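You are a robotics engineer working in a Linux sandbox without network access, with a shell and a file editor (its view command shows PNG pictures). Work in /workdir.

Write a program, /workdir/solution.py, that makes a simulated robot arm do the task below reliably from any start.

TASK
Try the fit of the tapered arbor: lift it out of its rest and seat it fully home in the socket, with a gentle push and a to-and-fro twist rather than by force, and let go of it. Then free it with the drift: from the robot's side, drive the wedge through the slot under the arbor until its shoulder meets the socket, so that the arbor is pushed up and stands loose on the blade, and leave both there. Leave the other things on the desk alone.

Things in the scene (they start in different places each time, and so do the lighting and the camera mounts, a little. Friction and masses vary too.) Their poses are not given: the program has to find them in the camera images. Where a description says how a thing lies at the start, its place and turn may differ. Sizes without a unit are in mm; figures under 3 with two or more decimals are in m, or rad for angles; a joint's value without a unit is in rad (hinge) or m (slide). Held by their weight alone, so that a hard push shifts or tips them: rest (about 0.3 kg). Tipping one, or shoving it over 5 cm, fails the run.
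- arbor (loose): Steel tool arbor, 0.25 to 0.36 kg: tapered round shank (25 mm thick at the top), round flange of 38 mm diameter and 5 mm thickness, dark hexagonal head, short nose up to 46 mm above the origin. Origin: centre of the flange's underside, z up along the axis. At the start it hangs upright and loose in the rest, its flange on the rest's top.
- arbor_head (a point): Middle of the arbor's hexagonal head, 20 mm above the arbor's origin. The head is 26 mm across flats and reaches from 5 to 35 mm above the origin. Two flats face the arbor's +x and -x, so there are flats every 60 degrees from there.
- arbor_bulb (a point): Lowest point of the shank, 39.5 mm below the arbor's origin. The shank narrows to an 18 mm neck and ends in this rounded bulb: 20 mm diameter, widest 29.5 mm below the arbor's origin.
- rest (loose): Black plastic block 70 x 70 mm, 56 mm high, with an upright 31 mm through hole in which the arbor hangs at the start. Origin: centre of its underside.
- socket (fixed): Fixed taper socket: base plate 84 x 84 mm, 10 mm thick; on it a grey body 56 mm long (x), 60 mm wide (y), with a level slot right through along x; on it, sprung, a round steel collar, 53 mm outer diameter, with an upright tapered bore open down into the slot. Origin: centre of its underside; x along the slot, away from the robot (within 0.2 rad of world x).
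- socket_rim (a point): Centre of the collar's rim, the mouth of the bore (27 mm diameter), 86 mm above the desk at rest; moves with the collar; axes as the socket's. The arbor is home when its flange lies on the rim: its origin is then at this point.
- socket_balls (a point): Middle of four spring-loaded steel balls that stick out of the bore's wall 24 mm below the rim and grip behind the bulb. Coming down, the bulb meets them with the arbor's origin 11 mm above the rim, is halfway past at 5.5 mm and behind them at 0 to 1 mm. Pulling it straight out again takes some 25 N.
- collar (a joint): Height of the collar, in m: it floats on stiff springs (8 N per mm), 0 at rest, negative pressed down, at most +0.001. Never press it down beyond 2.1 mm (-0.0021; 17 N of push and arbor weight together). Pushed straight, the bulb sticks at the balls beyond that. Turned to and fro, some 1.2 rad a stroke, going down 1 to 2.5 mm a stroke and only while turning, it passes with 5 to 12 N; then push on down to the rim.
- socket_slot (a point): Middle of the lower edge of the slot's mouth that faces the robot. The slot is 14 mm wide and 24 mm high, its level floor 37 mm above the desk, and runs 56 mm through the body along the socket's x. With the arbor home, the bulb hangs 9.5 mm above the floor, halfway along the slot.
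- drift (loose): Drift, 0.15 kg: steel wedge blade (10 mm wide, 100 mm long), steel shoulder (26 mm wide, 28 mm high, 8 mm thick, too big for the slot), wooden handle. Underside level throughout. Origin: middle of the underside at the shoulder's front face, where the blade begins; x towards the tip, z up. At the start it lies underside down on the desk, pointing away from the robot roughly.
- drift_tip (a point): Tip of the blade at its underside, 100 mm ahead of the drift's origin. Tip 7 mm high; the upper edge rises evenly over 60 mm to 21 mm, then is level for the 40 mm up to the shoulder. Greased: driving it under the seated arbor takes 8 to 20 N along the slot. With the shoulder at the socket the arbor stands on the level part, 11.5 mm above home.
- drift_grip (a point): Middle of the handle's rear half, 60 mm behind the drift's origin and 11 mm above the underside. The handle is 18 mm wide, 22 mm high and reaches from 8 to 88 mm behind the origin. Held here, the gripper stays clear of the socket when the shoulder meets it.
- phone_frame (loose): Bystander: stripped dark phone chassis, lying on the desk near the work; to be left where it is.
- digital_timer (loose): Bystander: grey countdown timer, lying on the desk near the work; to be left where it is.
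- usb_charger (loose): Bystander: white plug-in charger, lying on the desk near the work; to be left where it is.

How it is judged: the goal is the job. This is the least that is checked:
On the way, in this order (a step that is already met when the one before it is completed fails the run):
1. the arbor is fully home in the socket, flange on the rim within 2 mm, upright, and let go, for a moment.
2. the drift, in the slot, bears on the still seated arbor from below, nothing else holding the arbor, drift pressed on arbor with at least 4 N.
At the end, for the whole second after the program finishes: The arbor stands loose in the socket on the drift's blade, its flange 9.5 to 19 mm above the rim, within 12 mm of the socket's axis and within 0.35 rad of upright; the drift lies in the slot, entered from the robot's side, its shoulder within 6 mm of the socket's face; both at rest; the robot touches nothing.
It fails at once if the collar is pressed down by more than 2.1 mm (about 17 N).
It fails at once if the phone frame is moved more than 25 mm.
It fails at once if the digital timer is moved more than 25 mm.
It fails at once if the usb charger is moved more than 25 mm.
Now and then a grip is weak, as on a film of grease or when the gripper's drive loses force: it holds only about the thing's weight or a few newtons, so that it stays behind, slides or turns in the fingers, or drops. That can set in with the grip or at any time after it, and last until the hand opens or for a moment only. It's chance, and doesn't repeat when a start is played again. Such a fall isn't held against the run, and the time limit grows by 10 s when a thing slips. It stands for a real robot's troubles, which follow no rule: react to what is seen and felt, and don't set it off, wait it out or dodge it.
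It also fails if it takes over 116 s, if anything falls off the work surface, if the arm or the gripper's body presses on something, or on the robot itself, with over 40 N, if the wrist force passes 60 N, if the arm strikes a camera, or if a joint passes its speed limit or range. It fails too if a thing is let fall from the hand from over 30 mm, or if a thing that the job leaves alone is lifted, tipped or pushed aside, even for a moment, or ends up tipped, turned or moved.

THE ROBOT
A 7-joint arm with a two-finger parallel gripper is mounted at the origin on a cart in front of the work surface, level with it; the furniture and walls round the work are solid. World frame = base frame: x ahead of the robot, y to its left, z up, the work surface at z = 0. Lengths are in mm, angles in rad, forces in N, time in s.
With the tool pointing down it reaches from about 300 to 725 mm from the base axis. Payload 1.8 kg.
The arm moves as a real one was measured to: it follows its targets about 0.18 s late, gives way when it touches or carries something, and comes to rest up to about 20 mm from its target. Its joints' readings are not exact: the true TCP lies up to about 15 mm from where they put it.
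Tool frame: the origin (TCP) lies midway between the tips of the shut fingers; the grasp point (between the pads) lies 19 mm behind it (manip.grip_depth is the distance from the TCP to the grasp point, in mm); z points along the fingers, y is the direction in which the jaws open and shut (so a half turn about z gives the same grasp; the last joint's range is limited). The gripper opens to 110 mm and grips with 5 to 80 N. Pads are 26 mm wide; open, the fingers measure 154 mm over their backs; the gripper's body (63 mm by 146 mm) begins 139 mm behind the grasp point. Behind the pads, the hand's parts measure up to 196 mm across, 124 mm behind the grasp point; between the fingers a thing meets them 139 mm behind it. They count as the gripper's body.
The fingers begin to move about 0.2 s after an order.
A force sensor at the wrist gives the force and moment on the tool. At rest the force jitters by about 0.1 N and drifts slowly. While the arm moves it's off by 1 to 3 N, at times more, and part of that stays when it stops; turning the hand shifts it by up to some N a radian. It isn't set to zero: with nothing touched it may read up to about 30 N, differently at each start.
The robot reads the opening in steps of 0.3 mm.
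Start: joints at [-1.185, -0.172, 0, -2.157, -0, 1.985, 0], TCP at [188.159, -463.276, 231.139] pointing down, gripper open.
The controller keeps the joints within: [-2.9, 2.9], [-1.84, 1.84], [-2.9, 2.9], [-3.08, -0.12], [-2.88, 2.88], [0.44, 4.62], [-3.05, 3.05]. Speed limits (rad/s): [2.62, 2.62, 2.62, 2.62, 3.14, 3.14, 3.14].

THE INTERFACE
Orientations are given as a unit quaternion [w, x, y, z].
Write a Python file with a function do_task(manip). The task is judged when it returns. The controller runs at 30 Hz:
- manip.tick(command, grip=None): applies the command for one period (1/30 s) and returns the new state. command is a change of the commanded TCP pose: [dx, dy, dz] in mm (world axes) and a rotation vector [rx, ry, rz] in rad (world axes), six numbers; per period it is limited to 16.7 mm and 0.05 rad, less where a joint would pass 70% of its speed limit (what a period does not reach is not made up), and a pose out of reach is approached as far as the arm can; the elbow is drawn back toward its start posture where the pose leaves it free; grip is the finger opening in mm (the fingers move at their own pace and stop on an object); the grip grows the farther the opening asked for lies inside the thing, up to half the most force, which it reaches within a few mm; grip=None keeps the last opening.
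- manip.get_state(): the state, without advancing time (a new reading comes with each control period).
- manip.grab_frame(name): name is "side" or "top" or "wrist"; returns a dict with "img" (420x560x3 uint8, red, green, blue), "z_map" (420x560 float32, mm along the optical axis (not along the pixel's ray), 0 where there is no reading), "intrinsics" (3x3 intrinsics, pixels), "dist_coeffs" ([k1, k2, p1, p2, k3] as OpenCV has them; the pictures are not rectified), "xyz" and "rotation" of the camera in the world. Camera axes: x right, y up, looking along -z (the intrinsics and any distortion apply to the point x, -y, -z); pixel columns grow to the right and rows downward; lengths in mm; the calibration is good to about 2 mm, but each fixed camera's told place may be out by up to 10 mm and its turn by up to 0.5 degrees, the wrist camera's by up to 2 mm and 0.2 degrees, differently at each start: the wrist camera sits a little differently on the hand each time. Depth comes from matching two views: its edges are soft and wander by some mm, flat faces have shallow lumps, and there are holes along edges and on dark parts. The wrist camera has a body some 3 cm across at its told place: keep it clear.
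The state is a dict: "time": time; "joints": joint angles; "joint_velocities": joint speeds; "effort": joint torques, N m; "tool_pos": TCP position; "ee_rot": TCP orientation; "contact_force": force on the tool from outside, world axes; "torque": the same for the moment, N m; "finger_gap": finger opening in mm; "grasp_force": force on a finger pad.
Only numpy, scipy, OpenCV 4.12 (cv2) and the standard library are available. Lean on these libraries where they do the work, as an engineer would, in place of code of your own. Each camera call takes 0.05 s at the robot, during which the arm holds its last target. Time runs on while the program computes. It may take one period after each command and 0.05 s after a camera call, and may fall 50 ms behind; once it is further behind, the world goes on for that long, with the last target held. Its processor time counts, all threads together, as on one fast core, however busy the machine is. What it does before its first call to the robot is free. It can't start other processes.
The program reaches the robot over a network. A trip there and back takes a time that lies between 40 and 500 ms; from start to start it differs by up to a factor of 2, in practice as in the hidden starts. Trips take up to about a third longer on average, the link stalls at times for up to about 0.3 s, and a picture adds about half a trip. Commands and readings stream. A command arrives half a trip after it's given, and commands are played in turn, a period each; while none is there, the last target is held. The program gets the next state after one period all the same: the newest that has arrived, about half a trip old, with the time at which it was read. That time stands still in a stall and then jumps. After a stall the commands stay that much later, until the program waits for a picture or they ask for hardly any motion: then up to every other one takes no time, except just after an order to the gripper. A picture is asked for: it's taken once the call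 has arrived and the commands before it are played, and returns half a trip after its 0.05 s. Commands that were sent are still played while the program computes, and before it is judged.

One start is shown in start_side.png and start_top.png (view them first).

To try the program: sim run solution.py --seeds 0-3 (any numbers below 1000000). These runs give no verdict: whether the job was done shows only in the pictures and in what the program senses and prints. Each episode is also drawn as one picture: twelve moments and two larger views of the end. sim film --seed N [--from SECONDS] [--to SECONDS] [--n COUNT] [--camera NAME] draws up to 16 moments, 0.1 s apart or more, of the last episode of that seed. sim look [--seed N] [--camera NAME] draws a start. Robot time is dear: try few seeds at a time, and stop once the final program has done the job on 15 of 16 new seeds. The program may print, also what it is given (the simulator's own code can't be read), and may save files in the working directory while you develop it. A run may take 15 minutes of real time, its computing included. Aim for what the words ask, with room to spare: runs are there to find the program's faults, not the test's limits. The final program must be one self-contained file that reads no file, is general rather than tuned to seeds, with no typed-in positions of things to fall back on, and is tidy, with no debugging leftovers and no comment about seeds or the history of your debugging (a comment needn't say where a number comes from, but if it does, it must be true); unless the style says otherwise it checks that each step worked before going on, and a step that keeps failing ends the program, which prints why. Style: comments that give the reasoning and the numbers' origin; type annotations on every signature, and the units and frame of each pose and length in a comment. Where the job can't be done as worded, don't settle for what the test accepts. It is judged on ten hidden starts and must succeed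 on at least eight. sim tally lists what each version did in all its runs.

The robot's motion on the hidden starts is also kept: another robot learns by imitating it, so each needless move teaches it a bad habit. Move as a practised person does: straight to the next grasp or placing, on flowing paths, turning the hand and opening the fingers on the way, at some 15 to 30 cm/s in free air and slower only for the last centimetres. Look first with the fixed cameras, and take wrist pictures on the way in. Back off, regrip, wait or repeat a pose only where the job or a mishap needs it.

View /workdir/start_side.png

View /workdir/start_top.png

```bash
cd /workdir; ls -la; sim --help; sim run --help; sim look --help; sim film --help; nproc; python3 -c "import numpy, scipy, cv2; print(numpy.__version__, scipy.__version__, cv2.__version__)"; python3 -c "import matplotlib"
```

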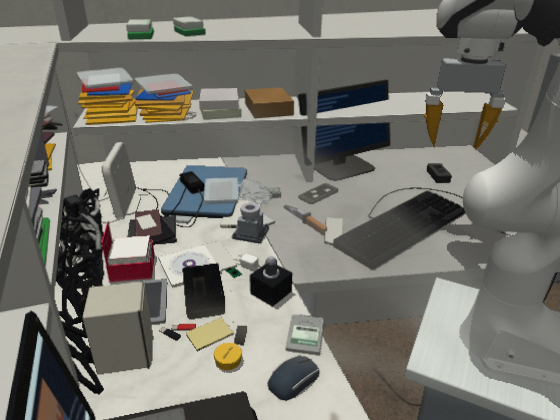

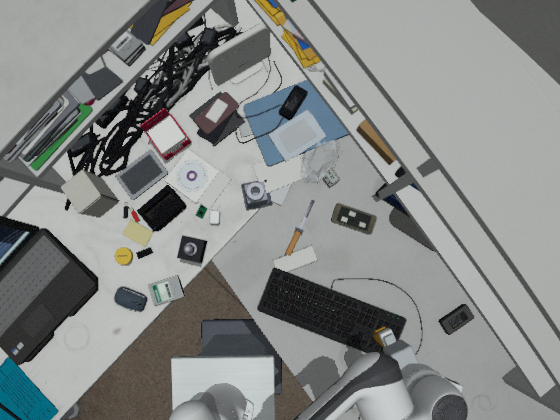

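```text
total 716
drwxr-xr-x  3 agent agent   4096 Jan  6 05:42 .
drwxr-xr-x 23 root  root    4096 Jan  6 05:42 ..
drwxr-xr-x  2 agent agent   4096 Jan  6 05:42 pics
-rw-r--r--  1 agent agent 321117 Jan  1  1970 start_side.png
-rw-r--r--  1 agent agent 393814 Jan  1  1970 start_top.png
usage: sim [-h] {run,look,film,tally} ...

positional arguments:
  {run,look,film,tally}

options:
  -h, --help            show this help message and exit
usage: sim run [-h] [--seeds SEEDS] [--film] program

positional arguments:
  program

options:
  -h, --help     show this help message and exit
  --seeds SEEDS
  --film
usage: sim look [-h] [--seed SEED] [--camera CAMERA]

options:
  -h, --help       show this help message and exit
  --seed SEED
  --camera CAMERA
usage: sim film [-h] [--seed SEED] [--from START] [--to STOP] [--n N]
                [--camera CAMERA]

options:
  -h, --help       show this help message and exit
  --seed SEED
  --from START
  --to STOP
  --n N
  --camera CAMERA
4
2.3.5 1.16.1 4.12.0
Traceback (most recent call last):
  File "<string>", line 1, in <module>
    import matplotlib
ModuleNotFoundError: No module named 'matplotlib'
```

```bash
cd /workdir; mkdir -p data dev; cat > dev/cap0.py <<'E'
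import pickle, time, numpy as np, os
def do_task(manip):
    s=manip.get_state(); print(s, manip.grip_depth, [a for a in dir(manip) if not a.startswith('_')])
    d={'s':s}
    for n in ('top','side','wrist'):
        d[n]=manip.grab_frame(n); print(n, manip.get_state()['time'], {k:v for k,v in d[n].items() if k not in('img','z_map')})
    i=len([f for f in os.listdir('data') if f.startswith('c0_')])
    pickle.dump(d,open('data/c0_%d_%d.pkl'%(i,int(abs(d['top']['xyz'][0])*1000)%100000),'wb'))
E
time sim run dev/cap0.py --seeds 0-1; ls data pics; sim tally
```

```text
seed 0: ran (2.69 s)
  peaks (forces smoothed over 0.04 s; joint_speed as a share of its limit): {'wrist_N': 0.05, 'joint_speed': 0.0}
  printed:
    {'time': 0.0, 'joints': array([-1.18501715e+00, -1.64305157e-01,  3.25568186e-05, -2.15600147e+00,
            2.29183507e-06,  1.98537351e+00,  3.20841942e-05]), 'joint_velocities': array([-0.00342766, -0.00070514, -0.00224397,  0.00029377,  0.00170106,
            0.00481271,  0.00059981]), 'effort': array([-1.27040880e-02, -2.83836287e+01, -1.60554674e-01,  2.56734138e+01,
            7.60802641e-01,  2.76895182e+00, -6.54250877e-02]), 'tool_pos': array([ 188.03922857, -462.9603156 ,  227.79303967]), 'ee_rot': array([-0.00176404,  0.82953799, -0.55844134, -0.00262347]), 'contact_force': array([  7.95145719,  15.52007458, -26.01126633]), 'torque': array([ 0.47323024, -0.01128891,  0.13491149]), 'grasp_force': 0.0, 'finger_gap': 110.415} 18.9 ['MotionError', 'get_state', 'grab_frame', 'grip_depth', 'tick']
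    top 0.3167 {'intrinsics': array([[446.68514134,   0.        , 276.60362669],
           [  0.        , 446.68514134, 212.23835227],
           [  0.        ,   0.        ,   1.        ]]), 'dist_coeffs': array([-0.12480135,  0.        ,  0.        ,  0.        ,  0.        ]), 'xyz': array([ 499.00454329, -152.95887554, 1391.92923108]), 'rotation': array([-0.706553  , -0.02647436,  0.02739065,  0.70663407])}
    side 0.8 {'intrinsics': array([[478.06769939,   0.        , 277.77766781],
           [  0.        , 478.06769939, 206.85546119],
           [  0.        ,   0.        ,   1.        ]]), 'dist_coeffs': array([0.02805463, 0.        , 0.        , 0.        , 0.        ]), 'xyz': array([ 64.53664854, 868.21514809, 711.69956375]), 'rotation': array([-0.18812175, -0.11806707,  0.49625782,  0.83928455])}
    wrist 1.225 {'intrinsics': array([[332.98327415,   0.        , 280.19063325],
           [  0.        , 332.98327415, 212.11800257],
           [  0.        ,   0.        ,   1.        ]]), 'dist_coeffs': array([-0.05955008,  0.        ,  0.        ,  0.        ,  0.        ]), 'xyz': array([ 229.46993659, -535.35054527,  448.2366598 ]), 'rotation': array([-0.18996191,  0.02388632, -0.12421143,  0.97360949])}
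seed 1: ran (2.19 s)
  peaks (forces smoothed over 0.04 s; joint_speed as a share of its limit): {'wrist_N': 0.05, 'joint_speed': 0.0}
  printed:
    {'time': 0.0, 'joints': array([-1.18499658e+00, -1.64286307e-01,  3.87312789e-06, -2.15602194e+00,
            8.10199919e-06,  1.98542792e+00, -8.56965821e-06]), 'joint_velocities': array([-0.00294653,  0.00051676,  0.0040333 ,  0.00314011,  0.00211407,
            0.00231527,  0.00154244]), 'effort': array([-1.06717185e-02, -2.83685059e+01, -1.53284612e-01,  2.56914158e+01,
            7.74273803e-01,  2.77476002e+00, -6.56618695e-02]), 'tool_pos': array([ 188.04071174, -462.96854494,  227.77866633]), 'ee_rot': array([-0.00176404,  0.82954655, -0.55842866, -0.00261438]), 'contact_force': array([  2.37677655, -14.62649568,  -6.70279041]), 'torque': array([ 0.03520669, -0.01408834,  0.0174961 ]), 'grasp_force': 0.0, 'finger_gap': 110.415} 18.9 ['MotionError', 'get_state', 'grab_frame', 'grip_depth', 'tick']
    top 0.225 {'intrinsics': array([[446.68514134,   0.        , 276.60362669],
           [  0.        , 446.68514134, 212.23835227],
           [  0.        ,   0.        ,   1.        ]]), 'dist_coeffs': array([-0.12480135,  0.        ,  0.        ,  0.        ,  0.        ]), 'xyz': array([ 493.83366785, -162.13953278, 1384.2694998 ]), 'rotation': array([-0.70009311, -0.01716919,  0.01957942,  0.71357655])}
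    side 0.4833 {'intrinsics': array([[478.06769939,   0.        , 277.77766781],
           [  0.        , 478.06769939, 206.85546119],
           [  0.        ,   0.        ,   1.        ]]), 'dist_coeffs': array([0.02805463, 0.        , 0.        , 0.        , 0.        ]), 'xyz': array([ 82.23054578, 872.79094961, 735.38282906]), 'rotation': array([-0.1826644 , -0.10914187,  0.49061839,  0.8449943 ])}
    wrist 0.7583 {'intrinsics': array([[332.98327415,   0.        , 280.19063325],
           [  0.        , 332.98327415, 212.11800257],
           [  0.        ,   0.        ,   1.        ]]), 'dist_coeffs': array([-0.05955008,  0.        ,  0.        ,  0.        ,  0.        ]), 'xyz': array([ 229.47057999, -535.35036647,  448.23618863]), 'rotation': array([-0.18996188,  0.02388626, -0.1242114 ,  0.9736095 ])}
2 run
data:
c0_0_99004.pkl
c0_1_93833.pkl

pics:
version 1, dev/cap0.py: 2 runs, on seeds 0-1; peak wrist force 0 N, highest fall 0 mm, largest shift of a thing to be left alone 0 mm
The program as it stands hasn't run.

real	0m8.120s
user	0m0.029s
sys	0m0.008s
```

```bash
cd /workdir; for s in 2 3 4 5; do sim look --seed $s --camera top; done; sim look --seed 2 --camera wrist;  ls pics
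cat > dev/common.py <<'E'
import pickle, numpy as np, cv2, glob
from scipy.spatial.transform import Rotation as Ro
def q2R(q): return Ro.from_quat([q[1],q[2],q[3],q[0]]).as_matrix()
def cloud(f):
    h,w=f['z_map'].shape
    u,v=np.meshgrid(np.arange(w),np.arange(h))
    p=cv2.undistortPoints(np.stack([u,v],-1).reshape(-1,1,2).astype(np.float64),f['intrinsics'],f['dist_coeffs']).reshape(h,w,2)
    z=f['z_map']
    P=np.stack([p[...,0]*z,-p[...,1]*z,-z],-1)@q2R(f['rotation']).T+f['xyz']
    P[z==0]=np.nan
    return P
def hcol(z,lo,hi):
    im=cv2.applyColorMap(np.clip((np.nan_to_num(z)-lo)/(hi-lo)*255,0,255).astype(np.uint8),cv2.COLORMAP_TURBO); im[np.isnan(z)]=0; return im
E
cat > dev/v0.py <<'E'
from common import *
rows=[]
for fn in sorted(glob.glob('data/c0_*')):
    d=pickle.load(open(fn,'rb'))
    s=d['s'];Rt=q2R(s['ee_rot']);print(Rt, Rt.T@(d['wrist']['xyz']-s['tool_pos']), Rt.T@q2R(d['wrist']['rotation']))
    r=[]
    for n,(x0,y0) in (('top',(140,140)),('side',(170,160))):
        P=cloud(d[n]); a=d[n]['img'][...,::-1][y0:y0+180,x0:x0+240]; b=hcol(P[...,2],-20,110)[y0:y0+180,x0:x0+240]
        r.append(cv2.resize(np.hstack([a,b]),None,fx=4,fy=4,interpolation=cv2.INTER_NEAREST))
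    cv2.imwrite('pics/v_%s.png'%fn[8],np.vstack(r))
    P=cloud(d['wrist']);cv2.imwrite('pics/w_%s.png'%fn[8],np.hstack([d['wrist']['img'][...,::-1],hcol(P[...,2],-20,110)]))
E
python3 dev/v0.py
```

View /workdir/pics/v_0.png

View /workdir/pics/v_1.png

View /workdir/pics/w_0.png

```text
picture: /workdir/pics/look_1.png
picture: /workdir/pics/look_2.png
picture: /workdir/pics/look_3.png
picture: /workdir/pics/look_4.png
picture: /workdir/pics/look_5.png
look_1.png
look_2.png
look_3.png
look_4.png
look_5.png
[[ 3.76272786e-01 -9.26505864e-01 -2.38231319e-03]
 [-9.26487352e-01 -3.76280327e-01  5.85677958e-03]
 [-6.32275821e-03  3.43627066e-06 -9.99980011e-01]] [  81.26406841  -11.14601711 -220.96188826] [[-4.80138661e-04  9.69569415e-01  2.44816092e-01]
 [ 9.99999650e-01  2.97712782e-04  7.82159716e-04]
 [ 6.85473259e-04  2.44816382e-01 -9.69569218e-01]]
[[ 3.76301185e-01 -9.26494368e-01 -2.36731938e-03]
 [-9.26475921e-01 -3.76308631e-01  5.84659268e-03]
 [-6.30767790e-03 -6.81535063e-06 -9.99980106e-01]] [  81.25954821  -11.14813793 -220.97440136] [[-5.10841224e-04  9.69565736e-01  2.44830599e-01]
 [ 9.99999641e-01  3.29911285e-04  7.80010194e-04]
 [ 6.75498781e-04  2.44830909e-01 -9.69565557e-01]]
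```

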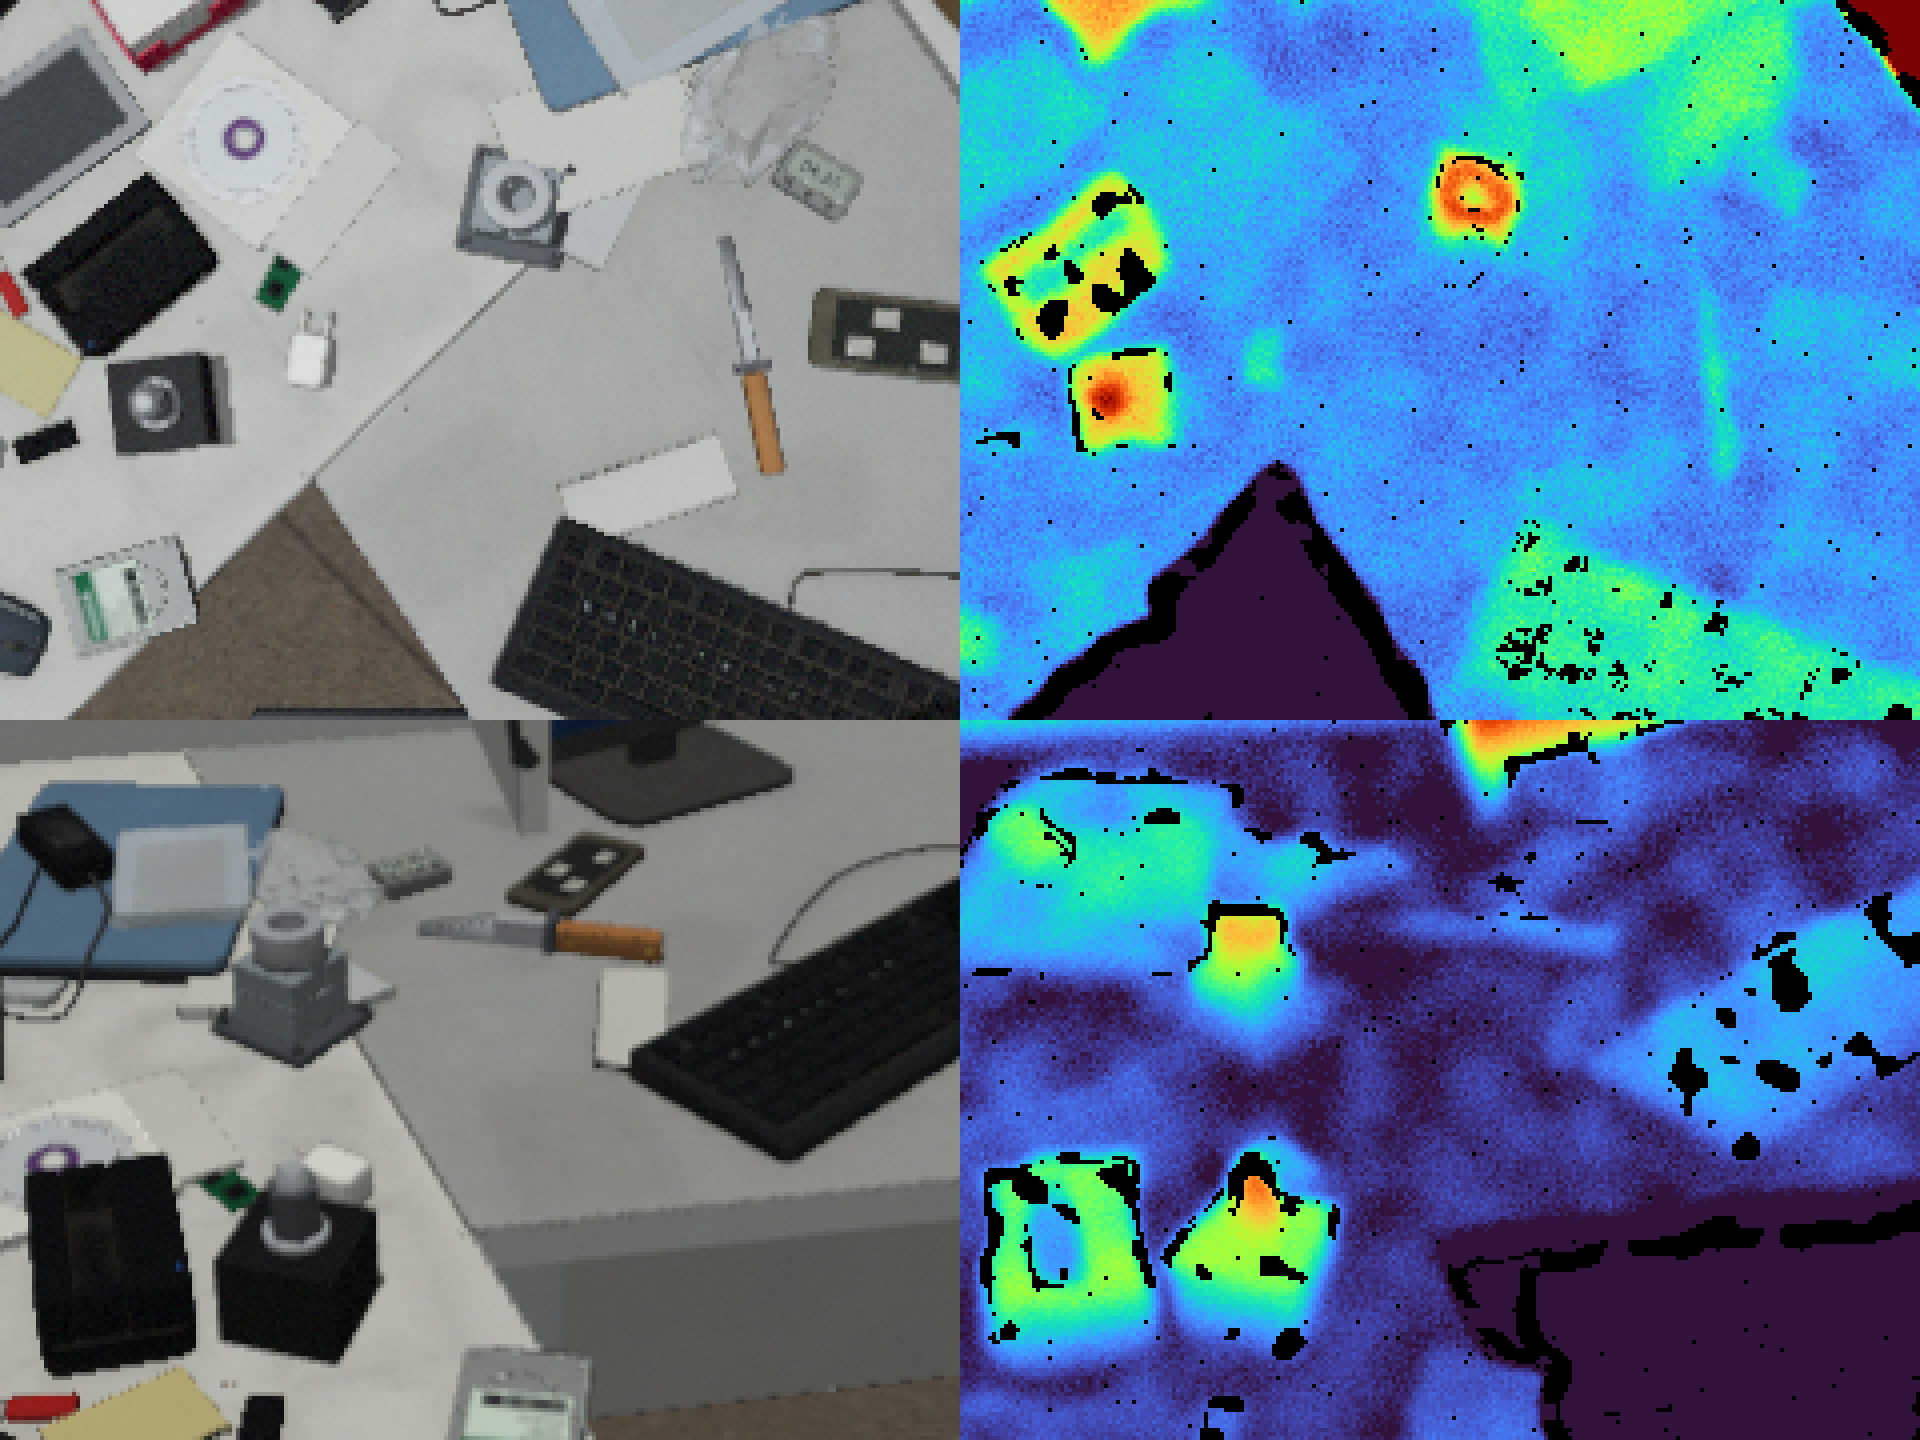

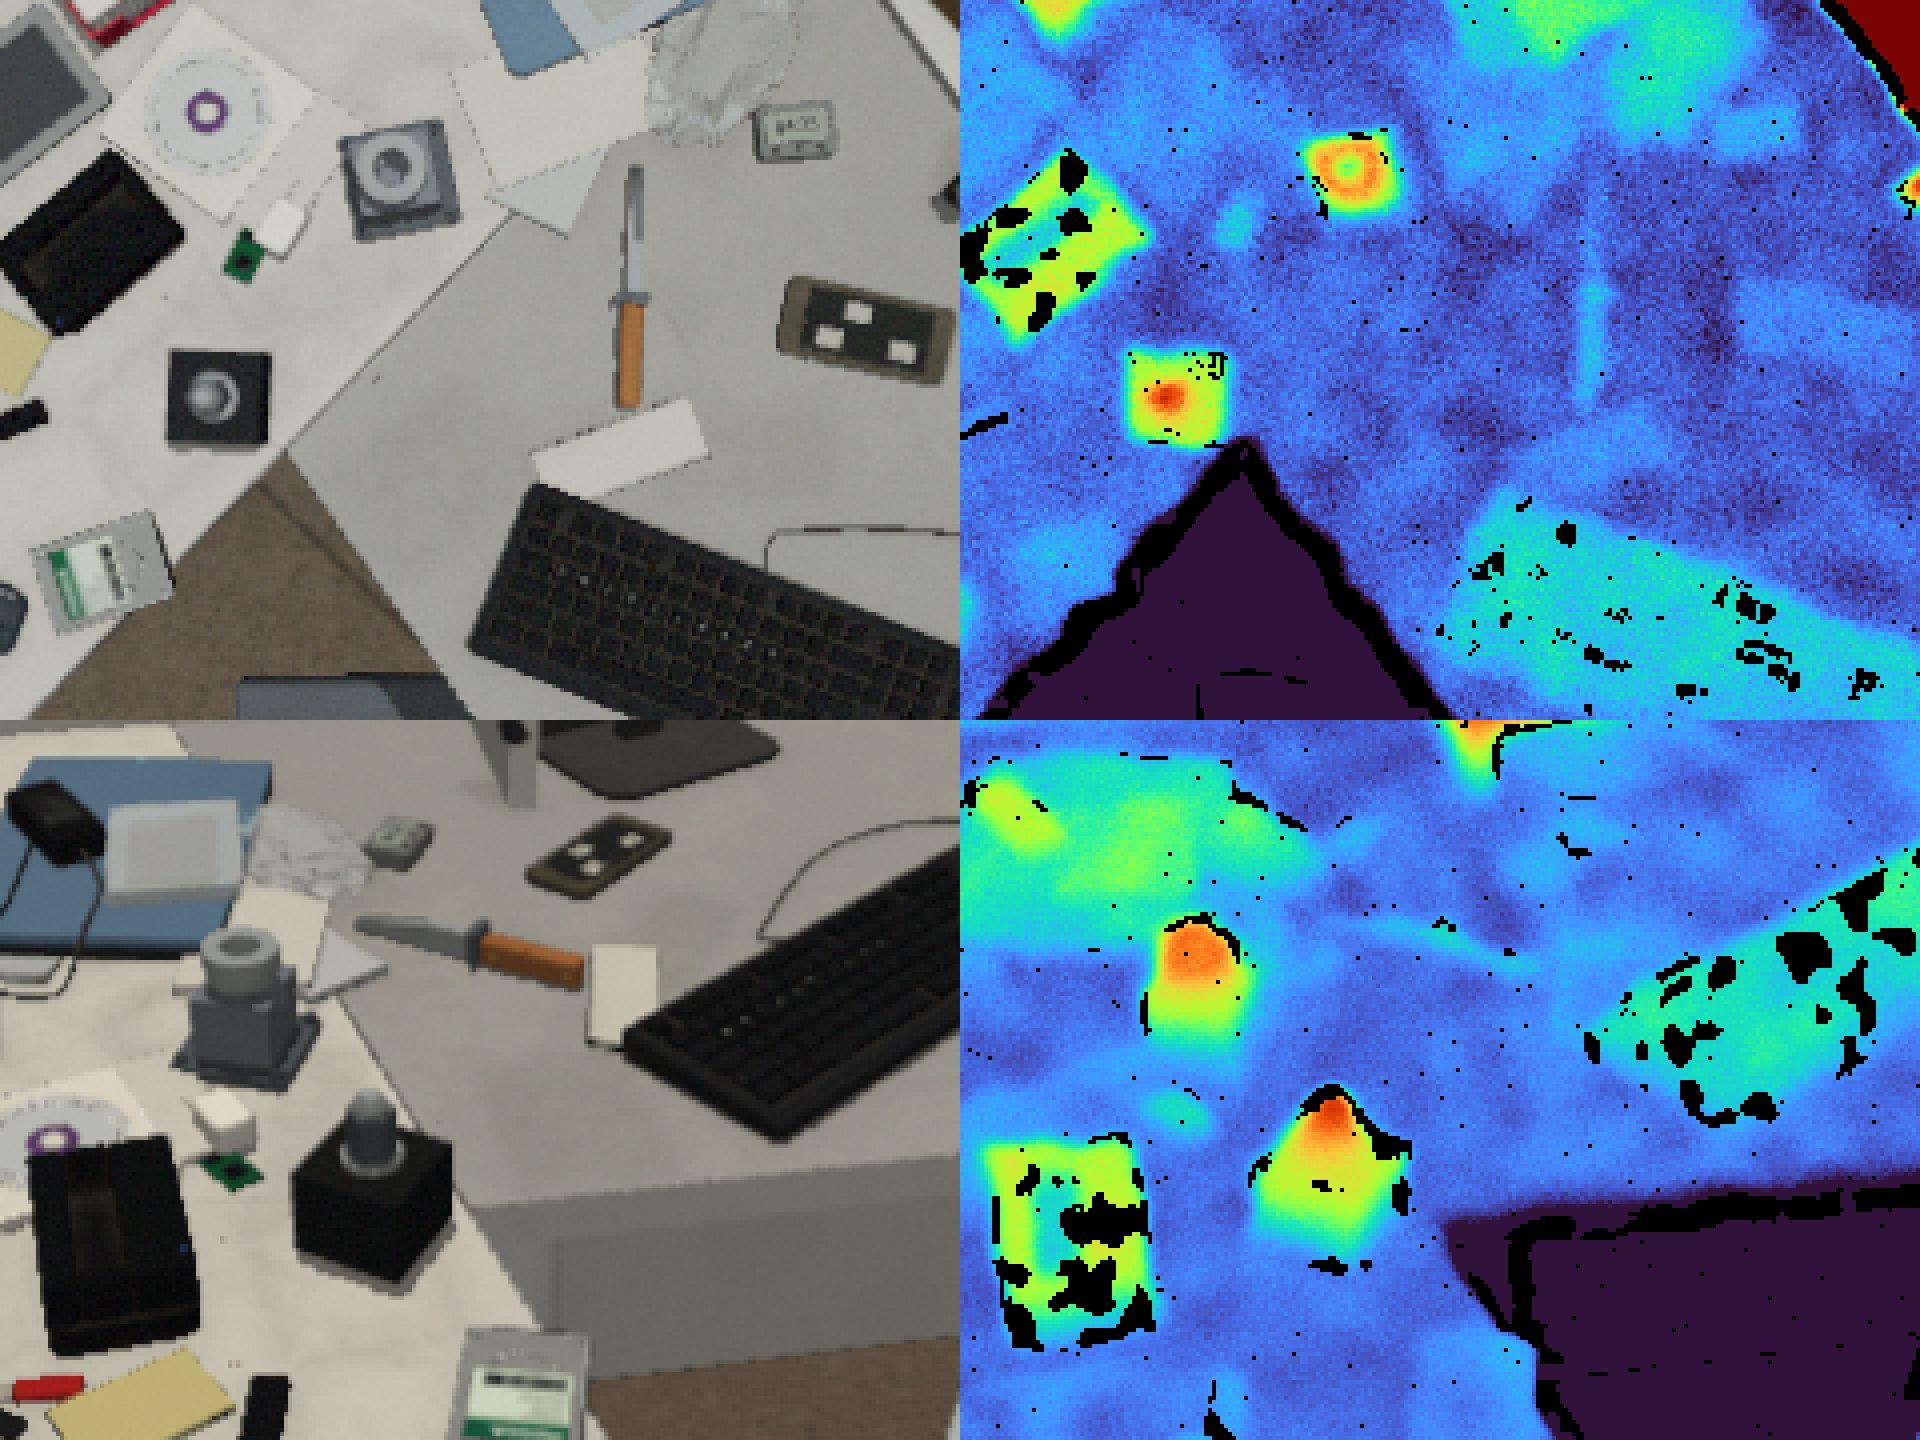

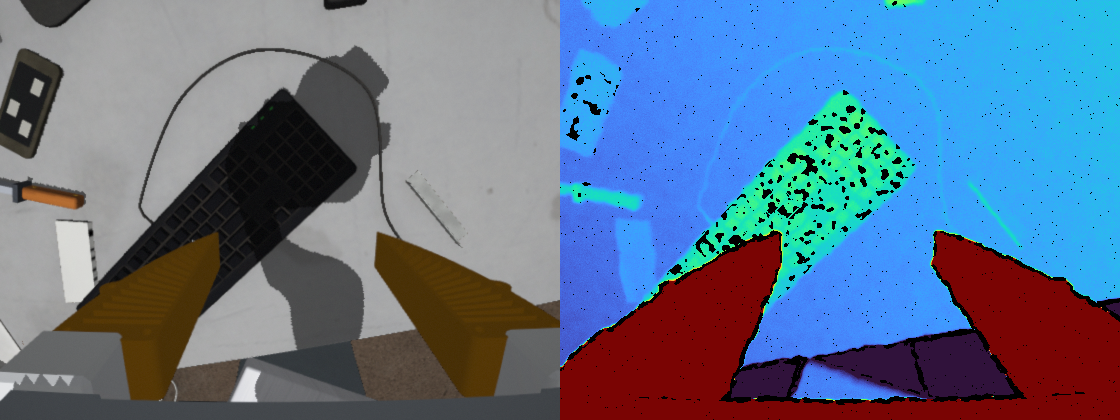

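```bash
cd /workdir; for s in 6 7 8 9 10 11 12 13; do sim look --seed $s --camera top; done >/dev/null; python3 - <<'E'
import cv2,numpy as np
ims=[cv2.imread('pics/look_%d.png'%i) for i in [1,2,3,4,6,7,8,9,10,11,12,13]]
print(ims[0].shape)
ims=[cv2.resize(i[130:330,130:410],None,fx=1.7,fy=1.7,interpolation=cv2.INTER_CUBIC) for i in ims]
cv2.imwrite('pics/m.png',np.vstack([np.hstack(ims[i:i+4]) for i in (0,4,8)]))
E
cat > dev/v1.py <<'E'
from common import *
for fn in sorted(glob.glob('data/c0_*')):
    d=pickle.load(open(fn,'rb'))
    for n in ('wrist','top','side'):
        P=cloud(d[n]).reshape(-1,3); P=P[np.isfinite(P[:,2])]; P=P[(abs(P[:,2])<30)&(P[:,0]<800)]
        A=np.c_[P[:,:2]-P[:,:2].mean(0),np.ones(len(P))]; m=np.ones(len(P),bool)
        for t in (10,6,4,3,3,3):
            c=np.linalg.lstsq(A[m],P[m,2],rcond=None)[0]; m=abs(A@c-P[:,2])<t
        print(n,c,m.mean(),P[:,:2].mean(0))
    P=cloud(d['top']); 
    # ortho map
    p=P.reshape(-1,3); ok=np.isfinite(p[:,2]); p=p[ok]; col=d['top']['img'].reshape(-1,3)[ok]
    H=np.full((600,700),np.nan); i=((1100-p[:,0])/2).astype(int); j=((600-p[:,1])/2).astype(int); o=np.argsort(p[:,2]); 
    k=o[(i[o]>=0)&(i[o]<599)&(j[o]>=0)&(j[o]<699)]
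    for a in (0,1):
      for b in (0,1): H[i[k]+a,j[k]+b]=p[k,2]
    im=hcol(H,-20,600)
    for x in range(0,1100,100): cv2.line(im,(0,(1100-x)//2),(700,(1100-x)//2),(255,255,255)); cv2.putText(im,str(x),(0,(1100-x)//2),0,.4,(255,255,255))
    for y in range(-700,600,100): cv2.line(im,((600-y)//2,0),((600-y)//2,600),(255,255,255));cv2.putText(im,str(y),((600-y)//2,10),0,.4,(255,255,255))
    cv2.imwrite('pics/o.png',cv2.resize(im,None,fx=1.6,fy=1.6))
E
python3 dev/v1.py
```

View /workdir/pics/m.png

View /workdir/pics/o.png

```text
(420, 560, 3)
wrist [-0.01253845 -0.01729033  5.19534176] 0.8220336421935726 [ 220.28209914 -487.20880154]
top [1.39575373e-03 1.40473797e-03 5.31834400e+00] 0.39341838909013427 [391.07501239 -88.20015813]
side [-2.94464807e-03  1.01785577e-03 -1.29945212e+01] 0.4239378040356833 [388.32490432 -22.69943411]
wrist [-0.01449384 -0.01765896  3.62665865] 0.8100888260524605 [ 220.50024438 -488.28551073]
top [ 1.41268604e-03  7.08835080e-03 -4.25192280e+00] 0.38951142985208426 [375.64799209 -92.66613956]
side [ 1.64256207e-03 -3.87940094e-03 -1.91193429e+00] 0.449727602905569 [377.62758168 -31.60758774]
```

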